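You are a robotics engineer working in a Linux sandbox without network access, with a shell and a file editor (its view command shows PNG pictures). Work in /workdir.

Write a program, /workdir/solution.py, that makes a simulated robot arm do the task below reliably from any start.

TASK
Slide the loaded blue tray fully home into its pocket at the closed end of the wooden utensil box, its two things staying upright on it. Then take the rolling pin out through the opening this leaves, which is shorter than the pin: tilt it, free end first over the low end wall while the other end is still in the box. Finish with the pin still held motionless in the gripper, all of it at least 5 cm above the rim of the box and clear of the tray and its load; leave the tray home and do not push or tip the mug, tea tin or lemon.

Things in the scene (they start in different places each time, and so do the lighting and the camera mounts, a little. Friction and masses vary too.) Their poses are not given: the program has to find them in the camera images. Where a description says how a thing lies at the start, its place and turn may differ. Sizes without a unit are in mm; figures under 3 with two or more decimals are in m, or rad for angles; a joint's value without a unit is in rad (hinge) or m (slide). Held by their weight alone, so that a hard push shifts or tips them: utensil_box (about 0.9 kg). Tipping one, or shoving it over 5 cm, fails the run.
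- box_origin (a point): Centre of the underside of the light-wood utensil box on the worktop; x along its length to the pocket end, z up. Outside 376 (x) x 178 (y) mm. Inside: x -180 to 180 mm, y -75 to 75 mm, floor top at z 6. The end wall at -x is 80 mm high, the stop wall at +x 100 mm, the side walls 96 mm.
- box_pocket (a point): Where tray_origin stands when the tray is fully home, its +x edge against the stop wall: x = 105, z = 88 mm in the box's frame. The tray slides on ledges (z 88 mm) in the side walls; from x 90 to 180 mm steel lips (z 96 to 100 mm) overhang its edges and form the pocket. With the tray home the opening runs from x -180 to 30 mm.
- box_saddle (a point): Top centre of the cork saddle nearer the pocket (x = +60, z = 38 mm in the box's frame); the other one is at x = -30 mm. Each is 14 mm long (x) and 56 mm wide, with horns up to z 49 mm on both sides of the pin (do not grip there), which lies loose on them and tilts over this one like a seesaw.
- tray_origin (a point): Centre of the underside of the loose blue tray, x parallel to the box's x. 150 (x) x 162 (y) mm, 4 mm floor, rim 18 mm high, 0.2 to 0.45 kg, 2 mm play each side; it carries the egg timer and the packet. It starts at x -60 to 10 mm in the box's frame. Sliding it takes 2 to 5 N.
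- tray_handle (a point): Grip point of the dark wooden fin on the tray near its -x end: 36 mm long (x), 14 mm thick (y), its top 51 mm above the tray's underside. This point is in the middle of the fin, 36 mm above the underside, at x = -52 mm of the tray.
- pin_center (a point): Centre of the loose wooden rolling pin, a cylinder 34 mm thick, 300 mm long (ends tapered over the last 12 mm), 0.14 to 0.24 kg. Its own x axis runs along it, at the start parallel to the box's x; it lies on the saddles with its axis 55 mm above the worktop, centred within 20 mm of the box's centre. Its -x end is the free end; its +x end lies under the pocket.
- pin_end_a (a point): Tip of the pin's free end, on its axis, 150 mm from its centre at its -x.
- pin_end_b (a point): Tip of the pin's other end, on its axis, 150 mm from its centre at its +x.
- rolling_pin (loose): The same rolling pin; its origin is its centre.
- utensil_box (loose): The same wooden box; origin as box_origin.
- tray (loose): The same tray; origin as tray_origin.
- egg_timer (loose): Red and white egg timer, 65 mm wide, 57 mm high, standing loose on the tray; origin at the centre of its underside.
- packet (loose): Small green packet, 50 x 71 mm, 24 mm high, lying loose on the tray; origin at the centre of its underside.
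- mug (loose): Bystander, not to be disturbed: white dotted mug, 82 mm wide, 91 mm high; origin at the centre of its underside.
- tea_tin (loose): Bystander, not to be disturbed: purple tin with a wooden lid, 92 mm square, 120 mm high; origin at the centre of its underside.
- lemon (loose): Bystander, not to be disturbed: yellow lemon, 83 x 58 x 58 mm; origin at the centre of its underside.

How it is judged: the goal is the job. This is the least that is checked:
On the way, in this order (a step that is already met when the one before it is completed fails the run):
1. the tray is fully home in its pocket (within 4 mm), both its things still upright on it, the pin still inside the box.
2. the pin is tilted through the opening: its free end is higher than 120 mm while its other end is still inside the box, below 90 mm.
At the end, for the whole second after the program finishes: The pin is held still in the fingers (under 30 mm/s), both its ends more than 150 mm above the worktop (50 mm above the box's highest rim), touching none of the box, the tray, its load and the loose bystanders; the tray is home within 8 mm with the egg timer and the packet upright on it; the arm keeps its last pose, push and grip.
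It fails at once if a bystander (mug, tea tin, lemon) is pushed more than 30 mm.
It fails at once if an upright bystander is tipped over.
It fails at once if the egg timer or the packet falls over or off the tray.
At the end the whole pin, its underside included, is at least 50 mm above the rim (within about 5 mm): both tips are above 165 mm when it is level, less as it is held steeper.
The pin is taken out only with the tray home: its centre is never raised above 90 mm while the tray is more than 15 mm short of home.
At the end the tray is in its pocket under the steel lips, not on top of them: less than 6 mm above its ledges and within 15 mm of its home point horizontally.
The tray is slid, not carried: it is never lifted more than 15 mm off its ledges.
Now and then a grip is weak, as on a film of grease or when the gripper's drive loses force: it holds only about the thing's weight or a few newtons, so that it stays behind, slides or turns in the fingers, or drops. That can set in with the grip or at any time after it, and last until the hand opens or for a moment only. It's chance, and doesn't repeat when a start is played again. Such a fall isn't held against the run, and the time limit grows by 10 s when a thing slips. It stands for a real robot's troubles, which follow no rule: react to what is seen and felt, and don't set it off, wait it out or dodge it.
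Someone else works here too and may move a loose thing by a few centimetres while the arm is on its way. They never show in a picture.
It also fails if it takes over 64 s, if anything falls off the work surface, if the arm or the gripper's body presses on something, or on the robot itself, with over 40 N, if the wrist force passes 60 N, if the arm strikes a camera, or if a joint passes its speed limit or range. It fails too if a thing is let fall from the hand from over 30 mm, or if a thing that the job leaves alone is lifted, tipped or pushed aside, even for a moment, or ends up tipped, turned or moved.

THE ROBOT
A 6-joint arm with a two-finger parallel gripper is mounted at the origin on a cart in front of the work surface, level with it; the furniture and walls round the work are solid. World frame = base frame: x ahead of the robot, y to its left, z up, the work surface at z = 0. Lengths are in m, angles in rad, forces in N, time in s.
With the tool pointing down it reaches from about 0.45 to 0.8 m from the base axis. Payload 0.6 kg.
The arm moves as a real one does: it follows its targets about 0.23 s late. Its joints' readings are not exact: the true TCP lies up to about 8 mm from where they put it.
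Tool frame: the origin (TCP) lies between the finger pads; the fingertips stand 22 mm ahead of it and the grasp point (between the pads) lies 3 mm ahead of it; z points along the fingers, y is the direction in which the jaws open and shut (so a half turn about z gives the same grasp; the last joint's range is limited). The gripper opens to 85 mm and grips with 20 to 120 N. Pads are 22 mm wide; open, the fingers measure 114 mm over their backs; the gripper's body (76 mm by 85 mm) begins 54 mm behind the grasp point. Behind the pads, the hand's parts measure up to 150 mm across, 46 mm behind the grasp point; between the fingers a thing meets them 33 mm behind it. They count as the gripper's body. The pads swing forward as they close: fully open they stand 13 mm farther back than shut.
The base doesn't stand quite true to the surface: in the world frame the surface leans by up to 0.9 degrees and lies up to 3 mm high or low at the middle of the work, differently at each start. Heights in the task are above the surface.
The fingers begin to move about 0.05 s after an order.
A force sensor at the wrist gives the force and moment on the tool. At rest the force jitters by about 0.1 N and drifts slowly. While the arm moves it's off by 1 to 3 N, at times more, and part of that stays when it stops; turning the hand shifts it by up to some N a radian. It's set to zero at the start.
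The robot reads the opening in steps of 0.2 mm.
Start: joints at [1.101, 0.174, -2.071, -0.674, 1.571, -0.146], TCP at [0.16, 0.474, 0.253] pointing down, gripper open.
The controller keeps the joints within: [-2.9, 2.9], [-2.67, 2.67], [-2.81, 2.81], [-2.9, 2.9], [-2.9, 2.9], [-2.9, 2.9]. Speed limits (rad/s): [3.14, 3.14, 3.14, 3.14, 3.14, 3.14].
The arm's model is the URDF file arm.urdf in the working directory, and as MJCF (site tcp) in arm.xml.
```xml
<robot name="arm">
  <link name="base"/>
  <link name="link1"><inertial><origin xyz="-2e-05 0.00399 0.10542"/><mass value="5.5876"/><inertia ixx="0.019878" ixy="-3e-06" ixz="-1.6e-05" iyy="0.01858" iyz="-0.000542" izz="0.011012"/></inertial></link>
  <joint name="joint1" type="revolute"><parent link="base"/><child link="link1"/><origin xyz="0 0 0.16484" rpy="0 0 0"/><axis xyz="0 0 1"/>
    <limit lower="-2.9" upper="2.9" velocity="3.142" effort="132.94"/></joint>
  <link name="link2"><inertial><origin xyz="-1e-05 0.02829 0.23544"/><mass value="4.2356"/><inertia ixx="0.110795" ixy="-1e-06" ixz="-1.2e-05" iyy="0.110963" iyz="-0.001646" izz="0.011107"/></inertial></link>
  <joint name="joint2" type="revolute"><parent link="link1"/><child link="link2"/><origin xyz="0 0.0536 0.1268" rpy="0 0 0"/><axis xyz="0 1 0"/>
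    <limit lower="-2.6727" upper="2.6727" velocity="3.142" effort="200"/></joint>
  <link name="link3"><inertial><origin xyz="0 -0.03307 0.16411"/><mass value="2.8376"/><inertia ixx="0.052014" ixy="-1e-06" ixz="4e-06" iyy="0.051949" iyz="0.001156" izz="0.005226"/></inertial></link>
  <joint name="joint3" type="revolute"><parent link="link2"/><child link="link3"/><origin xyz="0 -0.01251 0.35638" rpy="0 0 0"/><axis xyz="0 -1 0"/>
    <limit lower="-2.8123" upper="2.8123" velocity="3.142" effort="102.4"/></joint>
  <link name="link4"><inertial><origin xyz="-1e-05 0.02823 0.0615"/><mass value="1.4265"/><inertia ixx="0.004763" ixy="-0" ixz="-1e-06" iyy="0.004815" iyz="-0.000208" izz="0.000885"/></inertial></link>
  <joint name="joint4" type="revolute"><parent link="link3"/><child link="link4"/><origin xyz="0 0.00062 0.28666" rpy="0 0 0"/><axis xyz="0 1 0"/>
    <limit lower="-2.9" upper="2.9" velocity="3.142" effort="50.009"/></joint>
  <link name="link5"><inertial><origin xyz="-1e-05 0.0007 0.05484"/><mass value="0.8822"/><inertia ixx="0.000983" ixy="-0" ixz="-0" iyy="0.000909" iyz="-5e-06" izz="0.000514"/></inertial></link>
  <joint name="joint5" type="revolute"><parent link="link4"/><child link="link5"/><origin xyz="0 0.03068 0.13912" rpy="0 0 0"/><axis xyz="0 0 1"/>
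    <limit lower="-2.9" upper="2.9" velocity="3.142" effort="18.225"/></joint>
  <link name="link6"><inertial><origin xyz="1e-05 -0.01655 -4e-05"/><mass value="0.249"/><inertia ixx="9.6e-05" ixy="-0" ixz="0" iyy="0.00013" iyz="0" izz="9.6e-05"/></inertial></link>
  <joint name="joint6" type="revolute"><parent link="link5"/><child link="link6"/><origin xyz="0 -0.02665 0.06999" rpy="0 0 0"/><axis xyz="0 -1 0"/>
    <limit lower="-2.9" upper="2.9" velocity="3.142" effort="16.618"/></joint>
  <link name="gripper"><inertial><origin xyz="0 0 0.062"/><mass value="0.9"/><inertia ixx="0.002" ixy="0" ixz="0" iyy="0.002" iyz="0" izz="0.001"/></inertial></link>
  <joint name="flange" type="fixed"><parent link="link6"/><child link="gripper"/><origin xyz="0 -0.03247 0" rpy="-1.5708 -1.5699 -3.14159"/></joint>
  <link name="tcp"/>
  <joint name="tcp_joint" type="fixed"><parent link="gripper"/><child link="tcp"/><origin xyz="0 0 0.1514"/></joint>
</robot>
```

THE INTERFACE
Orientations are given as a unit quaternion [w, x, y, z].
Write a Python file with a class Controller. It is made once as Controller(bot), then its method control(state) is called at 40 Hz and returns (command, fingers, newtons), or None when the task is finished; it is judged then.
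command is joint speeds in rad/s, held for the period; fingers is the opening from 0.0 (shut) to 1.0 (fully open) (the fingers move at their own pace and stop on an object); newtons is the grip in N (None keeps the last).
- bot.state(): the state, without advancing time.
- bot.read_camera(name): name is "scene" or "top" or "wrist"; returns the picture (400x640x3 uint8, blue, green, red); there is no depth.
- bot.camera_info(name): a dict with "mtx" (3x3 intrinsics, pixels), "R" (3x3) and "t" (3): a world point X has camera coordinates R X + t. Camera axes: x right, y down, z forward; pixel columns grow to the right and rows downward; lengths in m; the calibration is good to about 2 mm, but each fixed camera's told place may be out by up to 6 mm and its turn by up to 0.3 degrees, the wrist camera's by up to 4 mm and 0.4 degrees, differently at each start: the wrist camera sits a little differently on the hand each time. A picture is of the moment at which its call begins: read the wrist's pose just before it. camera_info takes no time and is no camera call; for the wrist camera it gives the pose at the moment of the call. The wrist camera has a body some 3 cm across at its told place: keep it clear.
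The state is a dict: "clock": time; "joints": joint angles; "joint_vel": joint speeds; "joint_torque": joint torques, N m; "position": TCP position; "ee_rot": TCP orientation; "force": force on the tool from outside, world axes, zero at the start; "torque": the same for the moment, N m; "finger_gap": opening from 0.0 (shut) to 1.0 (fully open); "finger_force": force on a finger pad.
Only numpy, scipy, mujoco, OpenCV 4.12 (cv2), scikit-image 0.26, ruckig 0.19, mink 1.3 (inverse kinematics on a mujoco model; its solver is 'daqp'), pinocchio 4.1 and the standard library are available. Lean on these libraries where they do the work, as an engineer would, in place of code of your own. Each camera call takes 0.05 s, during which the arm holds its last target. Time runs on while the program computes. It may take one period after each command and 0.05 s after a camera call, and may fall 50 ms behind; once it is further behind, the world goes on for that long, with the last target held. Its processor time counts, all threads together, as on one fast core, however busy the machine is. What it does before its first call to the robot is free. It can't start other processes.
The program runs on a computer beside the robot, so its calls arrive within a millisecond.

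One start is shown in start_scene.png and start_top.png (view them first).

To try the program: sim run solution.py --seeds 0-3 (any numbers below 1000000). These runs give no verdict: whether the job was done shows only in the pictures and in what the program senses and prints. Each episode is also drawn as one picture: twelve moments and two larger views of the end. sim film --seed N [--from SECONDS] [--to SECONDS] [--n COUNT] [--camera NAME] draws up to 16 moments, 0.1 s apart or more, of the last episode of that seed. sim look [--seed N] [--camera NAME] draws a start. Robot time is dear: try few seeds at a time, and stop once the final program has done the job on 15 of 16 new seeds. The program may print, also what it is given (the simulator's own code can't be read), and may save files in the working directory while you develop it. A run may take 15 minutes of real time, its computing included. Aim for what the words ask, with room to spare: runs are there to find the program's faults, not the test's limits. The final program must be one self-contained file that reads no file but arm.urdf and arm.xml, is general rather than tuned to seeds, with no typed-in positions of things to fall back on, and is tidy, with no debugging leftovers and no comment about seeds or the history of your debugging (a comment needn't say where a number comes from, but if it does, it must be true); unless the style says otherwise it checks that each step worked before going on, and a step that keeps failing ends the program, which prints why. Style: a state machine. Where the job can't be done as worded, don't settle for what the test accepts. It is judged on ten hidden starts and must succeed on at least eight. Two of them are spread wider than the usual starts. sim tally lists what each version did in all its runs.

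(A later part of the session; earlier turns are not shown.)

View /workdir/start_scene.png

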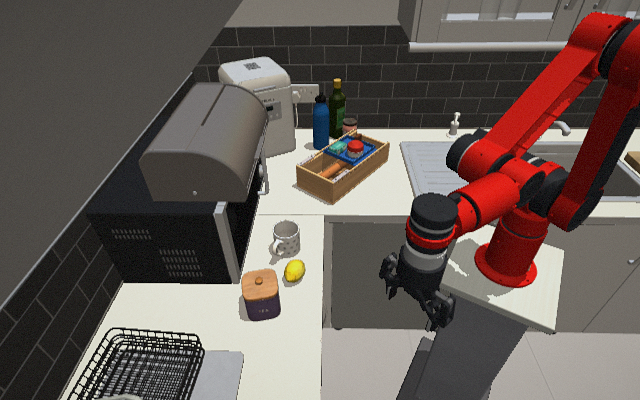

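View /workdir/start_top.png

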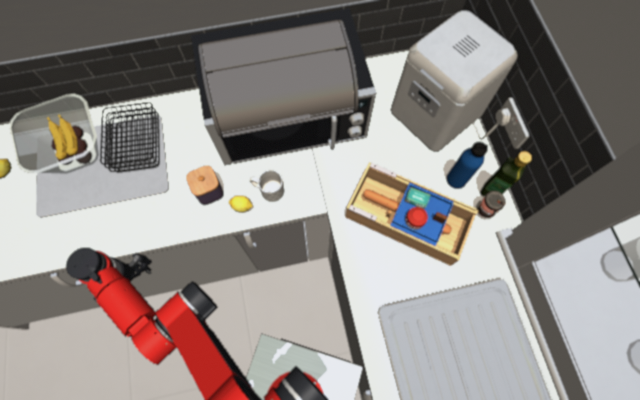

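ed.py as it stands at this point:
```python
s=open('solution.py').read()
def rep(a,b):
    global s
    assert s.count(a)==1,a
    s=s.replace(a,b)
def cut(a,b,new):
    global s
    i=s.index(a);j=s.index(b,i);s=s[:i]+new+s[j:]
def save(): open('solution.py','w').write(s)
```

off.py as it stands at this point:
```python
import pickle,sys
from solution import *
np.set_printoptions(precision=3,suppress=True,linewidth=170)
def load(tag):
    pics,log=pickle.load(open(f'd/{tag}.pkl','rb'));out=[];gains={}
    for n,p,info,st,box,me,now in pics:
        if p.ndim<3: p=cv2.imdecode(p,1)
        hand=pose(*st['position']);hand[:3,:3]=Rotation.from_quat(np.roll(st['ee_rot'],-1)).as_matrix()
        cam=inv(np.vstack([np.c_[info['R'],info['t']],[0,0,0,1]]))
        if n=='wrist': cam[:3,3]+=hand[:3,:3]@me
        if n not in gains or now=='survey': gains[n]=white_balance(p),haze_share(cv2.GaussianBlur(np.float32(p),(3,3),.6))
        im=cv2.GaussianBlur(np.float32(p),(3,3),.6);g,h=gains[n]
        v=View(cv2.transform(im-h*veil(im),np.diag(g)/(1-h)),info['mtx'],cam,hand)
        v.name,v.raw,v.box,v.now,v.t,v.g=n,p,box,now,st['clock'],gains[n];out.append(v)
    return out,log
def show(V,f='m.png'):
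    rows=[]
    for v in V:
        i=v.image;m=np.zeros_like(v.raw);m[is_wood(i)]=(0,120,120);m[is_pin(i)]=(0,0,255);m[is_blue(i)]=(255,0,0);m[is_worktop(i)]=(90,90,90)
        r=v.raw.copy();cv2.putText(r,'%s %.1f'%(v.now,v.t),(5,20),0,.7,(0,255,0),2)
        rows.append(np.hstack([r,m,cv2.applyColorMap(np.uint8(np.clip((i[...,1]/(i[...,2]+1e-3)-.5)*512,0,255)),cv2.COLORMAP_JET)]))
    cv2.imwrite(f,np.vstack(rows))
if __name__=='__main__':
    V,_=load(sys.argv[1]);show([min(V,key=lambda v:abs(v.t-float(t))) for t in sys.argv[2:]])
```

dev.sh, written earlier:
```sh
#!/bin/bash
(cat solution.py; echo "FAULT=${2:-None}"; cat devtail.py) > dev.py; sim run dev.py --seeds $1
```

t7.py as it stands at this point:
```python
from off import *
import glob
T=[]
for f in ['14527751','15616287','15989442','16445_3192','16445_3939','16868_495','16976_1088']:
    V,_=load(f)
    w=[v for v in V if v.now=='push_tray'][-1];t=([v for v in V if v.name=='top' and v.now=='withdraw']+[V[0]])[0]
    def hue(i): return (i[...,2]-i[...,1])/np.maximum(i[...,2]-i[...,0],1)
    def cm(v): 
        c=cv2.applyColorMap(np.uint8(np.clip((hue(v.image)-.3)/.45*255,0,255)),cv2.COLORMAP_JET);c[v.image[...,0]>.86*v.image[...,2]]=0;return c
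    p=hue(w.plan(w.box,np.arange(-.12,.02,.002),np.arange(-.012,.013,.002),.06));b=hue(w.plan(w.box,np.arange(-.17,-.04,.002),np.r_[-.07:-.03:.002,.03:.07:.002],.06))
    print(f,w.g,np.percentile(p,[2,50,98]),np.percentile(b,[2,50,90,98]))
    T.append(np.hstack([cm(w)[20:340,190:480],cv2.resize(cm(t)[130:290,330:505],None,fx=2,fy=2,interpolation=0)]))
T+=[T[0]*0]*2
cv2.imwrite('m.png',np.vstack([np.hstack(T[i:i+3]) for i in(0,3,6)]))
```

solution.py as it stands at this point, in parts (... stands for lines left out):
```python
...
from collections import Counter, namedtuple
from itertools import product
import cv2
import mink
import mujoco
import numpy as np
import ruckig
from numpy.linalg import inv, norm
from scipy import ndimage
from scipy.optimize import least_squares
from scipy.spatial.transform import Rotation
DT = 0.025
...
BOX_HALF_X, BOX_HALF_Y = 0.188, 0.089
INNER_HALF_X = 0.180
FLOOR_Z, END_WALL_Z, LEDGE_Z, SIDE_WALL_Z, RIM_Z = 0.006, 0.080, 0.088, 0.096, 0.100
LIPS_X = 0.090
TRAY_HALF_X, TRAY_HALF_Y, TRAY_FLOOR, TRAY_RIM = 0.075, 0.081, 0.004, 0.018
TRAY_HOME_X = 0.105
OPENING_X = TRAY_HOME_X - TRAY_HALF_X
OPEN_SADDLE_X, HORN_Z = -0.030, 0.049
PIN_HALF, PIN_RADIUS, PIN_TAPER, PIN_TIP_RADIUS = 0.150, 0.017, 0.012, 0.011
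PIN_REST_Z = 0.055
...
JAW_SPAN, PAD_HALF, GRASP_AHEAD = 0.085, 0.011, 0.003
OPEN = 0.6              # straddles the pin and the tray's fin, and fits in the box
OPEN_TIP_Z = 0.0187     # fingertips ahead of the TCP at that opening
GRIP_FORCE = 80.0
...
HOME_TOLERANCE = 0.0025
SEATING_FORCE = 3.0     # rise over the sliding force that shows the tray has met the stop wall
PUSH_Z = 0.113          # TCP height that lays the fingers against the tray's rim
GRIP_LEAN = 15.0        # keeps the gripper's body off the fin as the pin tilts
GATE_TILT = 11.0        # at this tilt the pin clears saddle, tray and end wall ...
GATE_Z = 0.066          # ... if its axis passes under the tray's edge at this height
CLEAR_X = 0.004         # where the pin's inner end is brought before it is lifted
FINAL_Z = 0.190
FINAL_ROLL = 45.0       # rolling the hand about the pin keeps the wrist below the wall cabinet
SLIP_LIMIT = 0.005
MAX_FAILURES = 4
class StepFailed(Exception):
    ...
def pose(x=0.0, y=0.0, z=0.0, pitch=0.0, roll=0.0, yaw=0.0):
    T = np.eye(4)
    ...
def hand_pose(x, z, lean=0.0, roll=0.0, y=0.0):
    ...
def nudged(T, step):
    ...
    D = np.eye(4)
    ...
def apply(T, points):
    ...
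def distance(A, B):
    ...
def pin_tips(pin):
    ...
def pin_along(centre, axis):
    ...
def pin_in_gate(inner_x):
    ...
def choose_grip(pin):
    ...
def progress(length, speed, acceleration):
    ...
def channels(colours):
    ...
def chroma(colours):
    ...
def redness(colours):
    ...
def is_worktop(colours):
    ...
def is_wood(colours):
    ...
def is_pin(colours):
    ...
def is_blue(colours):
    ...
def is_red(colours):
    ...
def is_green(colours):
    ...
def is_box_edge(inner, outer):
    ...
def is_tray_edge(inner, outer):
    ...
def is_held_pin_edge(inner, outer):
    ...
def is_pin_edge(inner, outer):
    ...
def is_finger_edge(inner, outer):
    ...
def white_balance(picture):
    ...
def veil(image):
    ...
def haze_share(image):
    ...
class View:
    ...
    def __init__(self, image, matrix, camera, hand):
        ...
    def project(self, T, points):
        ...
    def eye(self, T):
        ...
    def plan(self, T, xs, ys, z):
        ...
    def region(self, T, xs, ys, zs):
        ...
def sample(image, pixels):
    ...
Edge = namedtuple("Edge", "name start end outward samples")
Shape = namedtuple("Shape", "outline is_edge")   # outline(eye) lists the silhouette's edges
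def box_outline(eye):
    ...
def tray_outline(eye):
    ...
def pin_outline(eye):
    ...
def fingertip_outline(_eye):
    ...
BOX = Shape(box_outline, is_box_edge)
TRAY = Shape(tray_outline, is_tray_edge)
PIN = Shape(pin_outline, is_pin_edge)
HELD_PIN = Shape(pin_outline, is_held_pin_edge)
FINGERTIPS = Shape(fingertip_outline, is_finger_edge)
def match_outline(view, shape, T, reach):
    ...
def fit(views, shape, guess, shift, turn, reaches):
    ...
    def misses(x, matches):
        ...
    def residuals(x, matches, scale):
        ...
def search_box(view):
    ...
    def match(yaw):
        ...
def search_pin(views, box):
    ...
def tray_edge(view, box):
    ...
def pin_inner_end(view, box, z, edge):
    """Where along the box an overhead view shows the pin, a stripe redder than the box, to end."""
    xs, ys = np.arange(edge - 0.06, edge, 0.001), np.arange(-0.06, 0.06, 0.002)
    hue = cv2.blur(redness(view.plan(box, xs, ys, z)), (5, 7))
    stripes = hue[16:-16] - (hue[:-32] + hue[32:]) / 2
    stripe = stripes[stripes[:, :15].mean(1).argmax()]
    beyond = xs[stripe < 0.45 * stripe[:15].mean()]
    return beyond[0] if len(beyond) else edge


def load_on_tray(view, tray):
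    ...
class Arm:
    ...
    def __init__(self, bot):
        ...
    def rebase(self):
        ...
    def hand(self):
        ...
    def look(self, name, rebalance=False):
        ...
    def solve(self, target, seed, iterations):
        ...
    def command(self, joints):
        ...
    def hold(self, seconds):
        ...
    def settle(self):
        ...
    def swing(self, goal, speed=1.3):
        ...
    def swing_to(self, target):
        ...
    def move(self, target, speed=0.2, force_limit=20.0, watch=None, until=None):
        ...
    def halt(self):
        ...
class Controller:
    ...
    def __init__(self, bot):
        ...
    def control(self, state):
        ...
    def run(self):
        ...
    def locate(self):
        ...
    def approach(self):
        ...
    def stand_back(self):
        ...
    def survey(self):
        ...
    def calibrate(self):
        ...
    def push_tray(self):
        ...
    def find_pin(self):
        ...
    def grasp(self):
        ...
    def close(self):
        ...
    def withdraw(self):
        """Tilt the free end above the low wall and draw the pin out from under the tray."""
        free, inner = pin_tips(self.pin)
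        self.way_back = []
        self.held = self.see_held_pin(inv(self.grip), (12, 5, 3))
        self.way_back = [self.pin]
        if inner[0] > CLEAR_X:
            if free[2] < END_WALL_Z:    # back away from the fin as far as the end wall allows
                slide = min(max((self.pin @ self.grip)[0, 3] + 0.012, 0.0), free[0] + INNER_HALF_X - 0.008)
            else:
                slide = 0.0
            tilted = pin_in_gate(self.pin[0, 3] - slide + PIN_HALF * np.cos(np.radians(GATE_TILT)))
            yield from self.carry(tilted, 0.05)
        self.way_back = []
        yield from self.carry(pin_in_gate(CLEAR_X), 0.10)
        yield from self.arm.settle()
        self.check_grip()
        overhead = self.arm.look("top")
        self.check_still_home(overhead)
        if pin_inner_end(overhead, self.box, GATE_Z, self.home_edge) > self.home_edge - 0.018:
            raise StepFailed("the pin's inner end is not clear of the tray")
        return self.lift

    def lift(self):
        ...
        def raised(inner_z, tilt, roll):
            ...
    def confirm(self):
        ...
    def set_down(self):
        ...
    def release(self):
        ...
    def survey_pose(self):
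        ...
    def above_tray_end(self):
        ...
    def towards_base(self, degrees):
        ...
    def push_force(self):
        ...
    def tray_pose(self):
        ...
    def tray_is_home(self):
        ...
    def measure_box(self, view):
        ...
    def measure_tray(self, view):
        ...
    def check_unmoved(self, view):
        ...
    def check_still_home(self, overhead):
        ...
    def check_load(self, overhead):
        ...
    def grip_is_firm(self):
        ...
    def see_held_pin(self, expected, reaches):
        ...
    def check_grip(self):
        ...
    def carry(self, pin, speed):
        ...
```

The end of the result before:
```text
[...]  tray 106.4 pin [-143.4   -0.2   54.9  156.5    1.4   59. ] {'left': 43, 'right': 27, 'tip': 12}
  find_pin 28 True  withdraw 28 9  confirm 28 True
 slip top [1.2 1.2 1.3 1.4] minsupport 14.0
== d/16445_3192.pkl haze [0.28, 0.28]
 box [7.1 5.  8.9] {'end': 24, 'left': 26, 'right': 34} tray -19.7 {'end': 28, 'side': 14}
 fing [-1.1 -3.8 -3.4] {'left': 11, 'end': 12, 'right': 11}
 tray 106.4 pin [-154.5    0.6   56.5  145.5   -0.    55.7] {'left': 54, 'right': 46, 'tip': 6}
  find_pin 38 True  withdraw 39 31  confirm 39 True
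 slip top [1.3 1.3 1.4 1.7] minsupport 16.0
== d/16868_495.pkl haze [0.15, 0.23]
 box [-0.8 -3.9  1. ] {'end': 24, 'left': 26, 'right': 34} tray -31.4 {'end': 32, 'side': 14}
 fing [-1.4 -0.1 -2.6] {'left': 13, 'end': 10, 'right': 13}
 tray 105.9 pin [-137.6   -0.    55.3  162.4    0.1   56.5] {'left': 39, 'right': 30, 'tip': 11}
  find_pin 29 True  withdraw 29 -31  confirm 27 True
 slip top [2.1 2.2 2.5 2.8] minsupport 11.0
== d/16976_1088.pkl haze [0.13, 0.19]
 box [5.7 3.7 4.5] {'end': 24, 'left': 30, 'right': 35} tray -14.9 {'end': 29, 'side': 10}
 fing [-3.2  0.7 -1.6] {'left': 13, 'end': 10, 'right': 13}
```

```bash
cd /workdir; python3 - <<'E'
from ed import *
cut("    xs, ys = np.arange(edge - 0.06","    return beyond[0]",'''    xs, ys = np.arange(edge - 0.055, edge, 0.001), np.arange(-0.024, 0.025, 0.002)
    plan = cv2.blur(view.plan(box, xs, ys, z), (3, 7))
    _, g, r = channels(plan)
    hue, tint = redness(plan), 1 - g / r
    row = hue[:, :12].mean(1).argmax()
    beyond = xs[(hue[row] < hue[row, :12].mean() - 0.06) | (tint[row] < 0.7 * tint[row, :12].mean())]
''')
rep("self.home_edge - 0.018","self.home_edge - 0.015")
save()
E
for h in 0 .2; do python3 reg.py $h 20 | grep -o "withdraw [0-9]* [-0-9]*" | xargs; done; python3 - <<'E'
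from off import *
for f in ['15616287','15989442','16445_3192','16445_3939','16868_495']:
    v=[v for v in load(f)[0] if v.name=='top' and v.now=='find_pin'][0];e=tray_edge(v,v.box);print('pin under tray: gap',round(1000*(e-pin_inner_end(v,v.box,.06,e))))
E
./dev.sh 14; ./dev.sh 10-11 "('lift',2.9,0.3,0.5)"
```

```text
withdraw 33 5 withdraw 35 9 withdraw 28 3 withdraw 39 8 withdraw 29 -6
withdraw 34 1 withdraw 35 6 withdraw 28 1 withdraw 39 11 withdraw 29 -26
pin under tray: gap 35
pin under tray: gap 38
pin under tray: gap 33
pin under tray: gap 34
pin under tray: gap 45
seed 14: ran (25.27 s, 0.29 s of it while the program computed)
  peaks (forces smoothed over 0.04 s; joint_speed as a share of its limit): {'wrist_N': 4.53, 'joint_speed': 0.5}
  printed:
    Done: the tray is home and the pin is held above the box.
    tag 17363_1088 {'top': 0.0, 'wrist': 0.06}
seed 14 drawn, picture: /workdir/pics/film_19_14.png
1 run
seed 10: ran (52.03 s, 0.45 s of it while the program computed)
  peaks (forces smoothed over 0.04 s; joint_speed as a share of its limit): {'wrist_N': 18.94, 'joint_speed': 0.63}
  printed:
    23.6 s: lift failed: the grip has gone weak
    23.8 s: set_down failed: the pin is not between the fingers
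    30.2 s: grasp failed: the hand met resistance
    36.9 s: grasp failed: the hand met resistance
    43.6 s: grasp failed: the hand met resistance
    50.3 s: grasp failed: the hand met resistance
    Giving up: grasp has failed 4 times.
    tag 17415_9097 {'top': 0.09, 'wrist': 0.0}
seed 11: ran (52.44 s, 0.44 s of it while the program computed)
  peaks (forces smoothed over 0.04 s; joint_speed as a share of its limit): {'wrist_N': 19.25, 'joint_speed': 0.64}
  printed:
    24.3 s: lift failed: the grip has gone weak
    24.4 s: set_down failed: the pin is not between the fingers
    30.9 s: grasp failed: the hand met resistance
    37.4 s: grasp failed: the hand met resistance
    44.0 s: grasp failed: the hand met resistance
    50.7 s: grasp failed: the hand met resistance
    Giving up: grasp has failed 4 times.
    tag 17414_825 {'top': 0.0, 'wrist': 0.02}
seed 10 drawn, picture: /workdir/pics/film_21_10.png
seed 11 drawn, picture: /workdir/pics/film_21_11.png
2 run
```

```bash
cd /workdir; for t in 17415_9097 17414_825; do awk '$1>23 && $1<38' d/$t.txt | grep -v HELD | cut -c1-120; done; python3 - <<'E'
from off import *
R=[]
for f in ['17415_9097','17414_825']:
    V,log=load(f);W=[v for v in V if v.t>25 and v.name=='wrist'];R.append(np.hstack([v.raw for v in W[:3]]))
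    for n,st,b in log[::2]:
        if n=='grasp' and 29.6<st['clock']<31: print('%.2f'%st['clock'],apply(inv(b),st['position'])*1000,b[:3,:3].T@st['force'])
T=[cv2.resize([v for v in load(f)[0] if v.name=='top' and v.now=='find_pin'][0].raw[140:265,320:520],(640,400)) for f in ['15616287','16445_3939','16868_495']]
cv2.imwrite('m.png',np.vstack(R+[np.hstack(T)]))
E
```

View /workdir/m.png

```text
23.65 set_down
23.75 release
24.43 survey
26.18   BOX [ 632.2 -105.4   -8.2   63.7    0.     0. ] {'end': 19, 'left': 26, 'right': 35}
26.18   BOX [ 632.2 -105.5   -8.3   63.7    0.     0. ] {'end': 19, 'left': 26, 'right': 34}
26.18   TRAY [106.2   0.   88.   -0.7   0.    0. ] {'end': 24}
26.18 find_pin
27.73   BOX [ 632.1 -107.1   -8.3   63.7    0.     0. ] {'end': 20, 'left': 21, 'right': 29}
27.73   TRAY [106.2  -0.   88.   -0.    0.    0. ] {}
27.73   BOX [ 631.9 -107.    -8.4   63.8    0.     0. ] {'end': 20, 'left': 21, 'right': 29}
27.73   PIN [-138.5  -55.2   82.7   -0.1   17.8   -0.3] {'left': 59, 'right': 76}
27.73   PIN [-72.8 -55.2  61.9  -0.1  17.7  -0.3] {'left': 57, 'right': 86, 'tip': 6}
27.73   PIN [-172.6  -55.1   93.8   -0.1   18.    -0.3] {'left': 51, 'tip': 3, 'right': 65}
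27.73 grasp
29.20   BOX [ 633.1 -106.1   -8.3   63.7    0.     0. ] {'end': 17, 'right': 19}
29.20   TRAY [106.2  -0.   88.   -0.    0.    0. ] {}
29.20   PIN [-72.8 -56.3  61.9  -0.4  17.7  -0.1] {'left': 32, 'right': 46}
30.18 release
31.35 survey
32.77   BOX [ 636.  -107.9   -8.3   64.7    0.     0. ] {'end': 19, 'left': 26, 'right': 35}
32.77   BOX [ 636.  -108.    -8.6   64.7    0.1    0. ] {'end': 18, 'left': 26, 'right': 35}
32.77   TRAY [106.4   2.2  88.   -0.8   0.    0. ] {'end': 24, 'side': 3}
32.77 find_pin
34.33   BOX [ 635.9 -109.7   -8.6   64.7    0.1    0. ] {'end': 19, 'left': 21, 'right': 29}
34.33   TRAY [106.4   0.   88.   -0.    0.    0. ] {}
34.33   BOX [ 635.7 -109.6   -8.7   64.8    0.1    0. ] {'end': 19, 'left': 21, 'right': 29}
34.33   PIN [-129.2  -51.1   81.     0.3   14.5   -0.2] {'left': 55, 'right': 67}
34.33   PIN [-57.6 -51.   61.9  -0.   14.9  -0.3] {'left': 53, 'right': 78, 'tip': 12}
34.33   PIN [-177.5  -51.2   93.4    0.2   14.6   -0.2] {'left': 51, 'tip': 3, 'right': 51}
34.33 grasp
35.77   BOX [ 636.9 -108.5   -8.6   64.7    0.1    0. ] {'right': 22}
35.77   TRAY [106.4   0.   88.   -0.    0.    0. ] {}
35.77   PIN [-57.6 -52.3  61.9   0.3  14.9   0.1] {'left': 34, 'right': 45}
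36.90 release
24.27 set_down
24.38 release
25.02 survey
26.85   BOX [ 610.9 -116.1   -9.3   58.2    0.1    0. ] {'end': 20, 'left': 26, 'right': 34}
26.85   BOX [ 610.9 -115.8   -9.4   58.3    0.2    0. ] {'end': 14, 'left': 26, 'right': 35}
26.85   TRAY [105.2   1.3  88.   -0.4   0.    0. ] {'end': 22, 'side': 5}
26.85 find_pin
28.40   BOX [ 610.7 -118.1   -9.4   58.3    0.2    0. ] {'end': 20, 'left': 21, 'right': 28}
28.40   TRAY [105.2   0.4  88.   -0.    0.   -0. ] {'side': 1}
28.40   BOX [ 610.9 -118.    -9.3   58.2    0.2    0. ] {'end': 20, 'left': 21, 'right': 28}
28.40   PIN [-139.5  -58.4   84.4    0.3   16.9   -0.4] {'left': 36, 'right': 61}
28.40   PIN [-64.7 -58.   61.7   0.2  16.9  -0.4] {'left': 32, 'right': 59, 'tip': 11}
28.40   PIN [-162.4  -58.4   91.6    0.2   17.2   -0.4] {'left': 36, 'tip': 2, 'right': 49}
28.40 grasp
29.85   BOX [ 612.9 -117.6   -9.4   58.3    0.2    0. ] {'end': 5, 'right': 21}
29.85   TRAY [105.2   0.   88.   -0.    0.   -0. ] {}
29.85   PIN [-64.7 -60.5  61.7   0.3  16.9   0. ] {'left': 28, 'right': 30}
30.85 release
32.02 survey
33.48   BOX [ 617.  -120.7   -9.4   59.7    0.2    0. ] {'end': 20, 'left': 25, 'right': 31}
33.48   BOX [ 616.9 -120.2   -9.5   59.8    0.1    0. ] {'end': 15, 'left': 25, 'right': 31}
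33.48   TRAY [105.3   1.4  88.   -0.3   0.    0. ] {'end': 21, 'side': 3}
33.48 find_pin
35.02   BOX [ 616.8 -122.6   -9.5   59.8    0.1    0. ] {'end': 20, 'left': 21, 'right': 28}
35.02   TRAY [105.3   0.3  88.   -0.    0.    0. ] {'side': 1}
35.02   BOX [ 617.  -122.4   -9.3   59.7    0.1    0. ] {'end': 20, 'left': 21, 'right': 28}
35.02   PIN [-133.5  -57.4   83.4    0.2   16.3   -0.5] {'left': 29, 'right': 48}
35.02   PIN [-52.9 -57.2  59.4   0.2  16.3  -0.5] {'left': 31, 'right': 53, 'tip': 12}
35.02   PIN [-152.6  -57.4   89.3    0.1   16.5   -0.5] {'left': 27, 'right': 44}
35.02 grasp
36.48   BOX [ 619.3 -121.6   -9.5   59.8    0.1    0. ] {'right': 24}
36.48   TRAY [105.3   0.   88.   -0.    0.    0. ] {}
36.48   PIN [-52.9 -60.   59.4   0.2  16.3   0. ] {'left': 21, 'right': 38}
37.40 release
29.65 [-73.685 -35.097 109.778] [ 0.852 -4.194  0.738]
29.70 [-73.778 -36.227 106.876] [ 0.916 -4.353  0.797]
29.75 [-73.865 -37.492 103.874] [ 0.327 -4.597  0.942]
29.80 [-73.945 -38.848 100.835] [ 0.836 -4.379  1.28 ]
29.85 [-74.017 -40.252  97.761] [ 1.03  -4.598  1.078]
29.90 [-74.083 -41.688  94.673] [ 1.041 -4.561  0.78 ]
29.95 [-73.786 -43.903  93.819] [0.903 2.161 8.953]
30.00 [-73.368 -46.762  93.36 ] [ 1.352  1.693 15.301]
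30.05 [-73.349 -47.614  93.303] [ 1.895 -2.057 11.77 ]
30.10 [-73.393 -47.214  93.493] [ 1.977 -6.587  6.1  ]
30.15 [-73.761 -45.844  93.104] [ 1.335 -5.503  3.04 ]
29.65 [-66.307 -32.962 115.919] [ 4.07   3.416 -0.885]
29.70 [-66.163 -33.305 115.955] [ 3.902  3.449 -0.906]
29.75 [-66.086 -33.499 115.933] [ 4.056  3.338 -0.966]
29.80 [-66.063 -33.618 115.891] [ 4.189  3.533 -0.938]
29.85 [-66.085 -33.693 115.828] [ 4.062  3.413 -0.866]
29.95 [-66.189 -33.766 115.68 ] [ 4.007  3.45  -0.739]
30.00 [-66.247 -33.784 115.608] [ 4.054  3.511 -0.731]
30.05 [-66.294 -33.821 115.54 ] [ 3.973  3.515 -0.693]
30.10 [-66.315 -33.99  115.4  ] [ 3.925  3.709 -0.683]
30.15 [-66.309 -34.424 114.912] [ 3.804  3.747 -0.525]
30.20 [-66.322 -35.143 113.729] [ 3.764  3.847 -0.39 ]
30.25 [-66.374 -36.076 111.756] [ 3.945  3.556 -0.578]
30.30 [-66.441 -37.172 109.209] [ 4.02   3.72  -0.578]
30.35 [-66.497 -38.432 106.394] [ 3.507  3.639 -0.889]
30.40 [-66.541 -39.822 103.463] [ 4.311  3.202 -0.936]
30.45 [-66.572 -41.297 100.477] [ 3.806  3.598 -0.677]
30.50 [-66.594 -42.824  97.461] [ 4.078  3.894 -1.155]
30.55 [-66.447 -44.585  95.507] [ 4.021 10.137  8.156]
30.60 [-65.806 -47.612  95.237] [ 4.625  8.874 10.25 ]
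30.65 [-65.471 -50.4    94.855] [ 4.097 11.812 15.368]
30.70 [-65.238 -52.814  94.577] [ 4.678  8.729 17.583]
30.75 [-65.272 -52.677  94.764] [4.943 4.039 9.855]
30.80 [-65.487 -51.804  94.687] [4.752 2.26  4.007]
```

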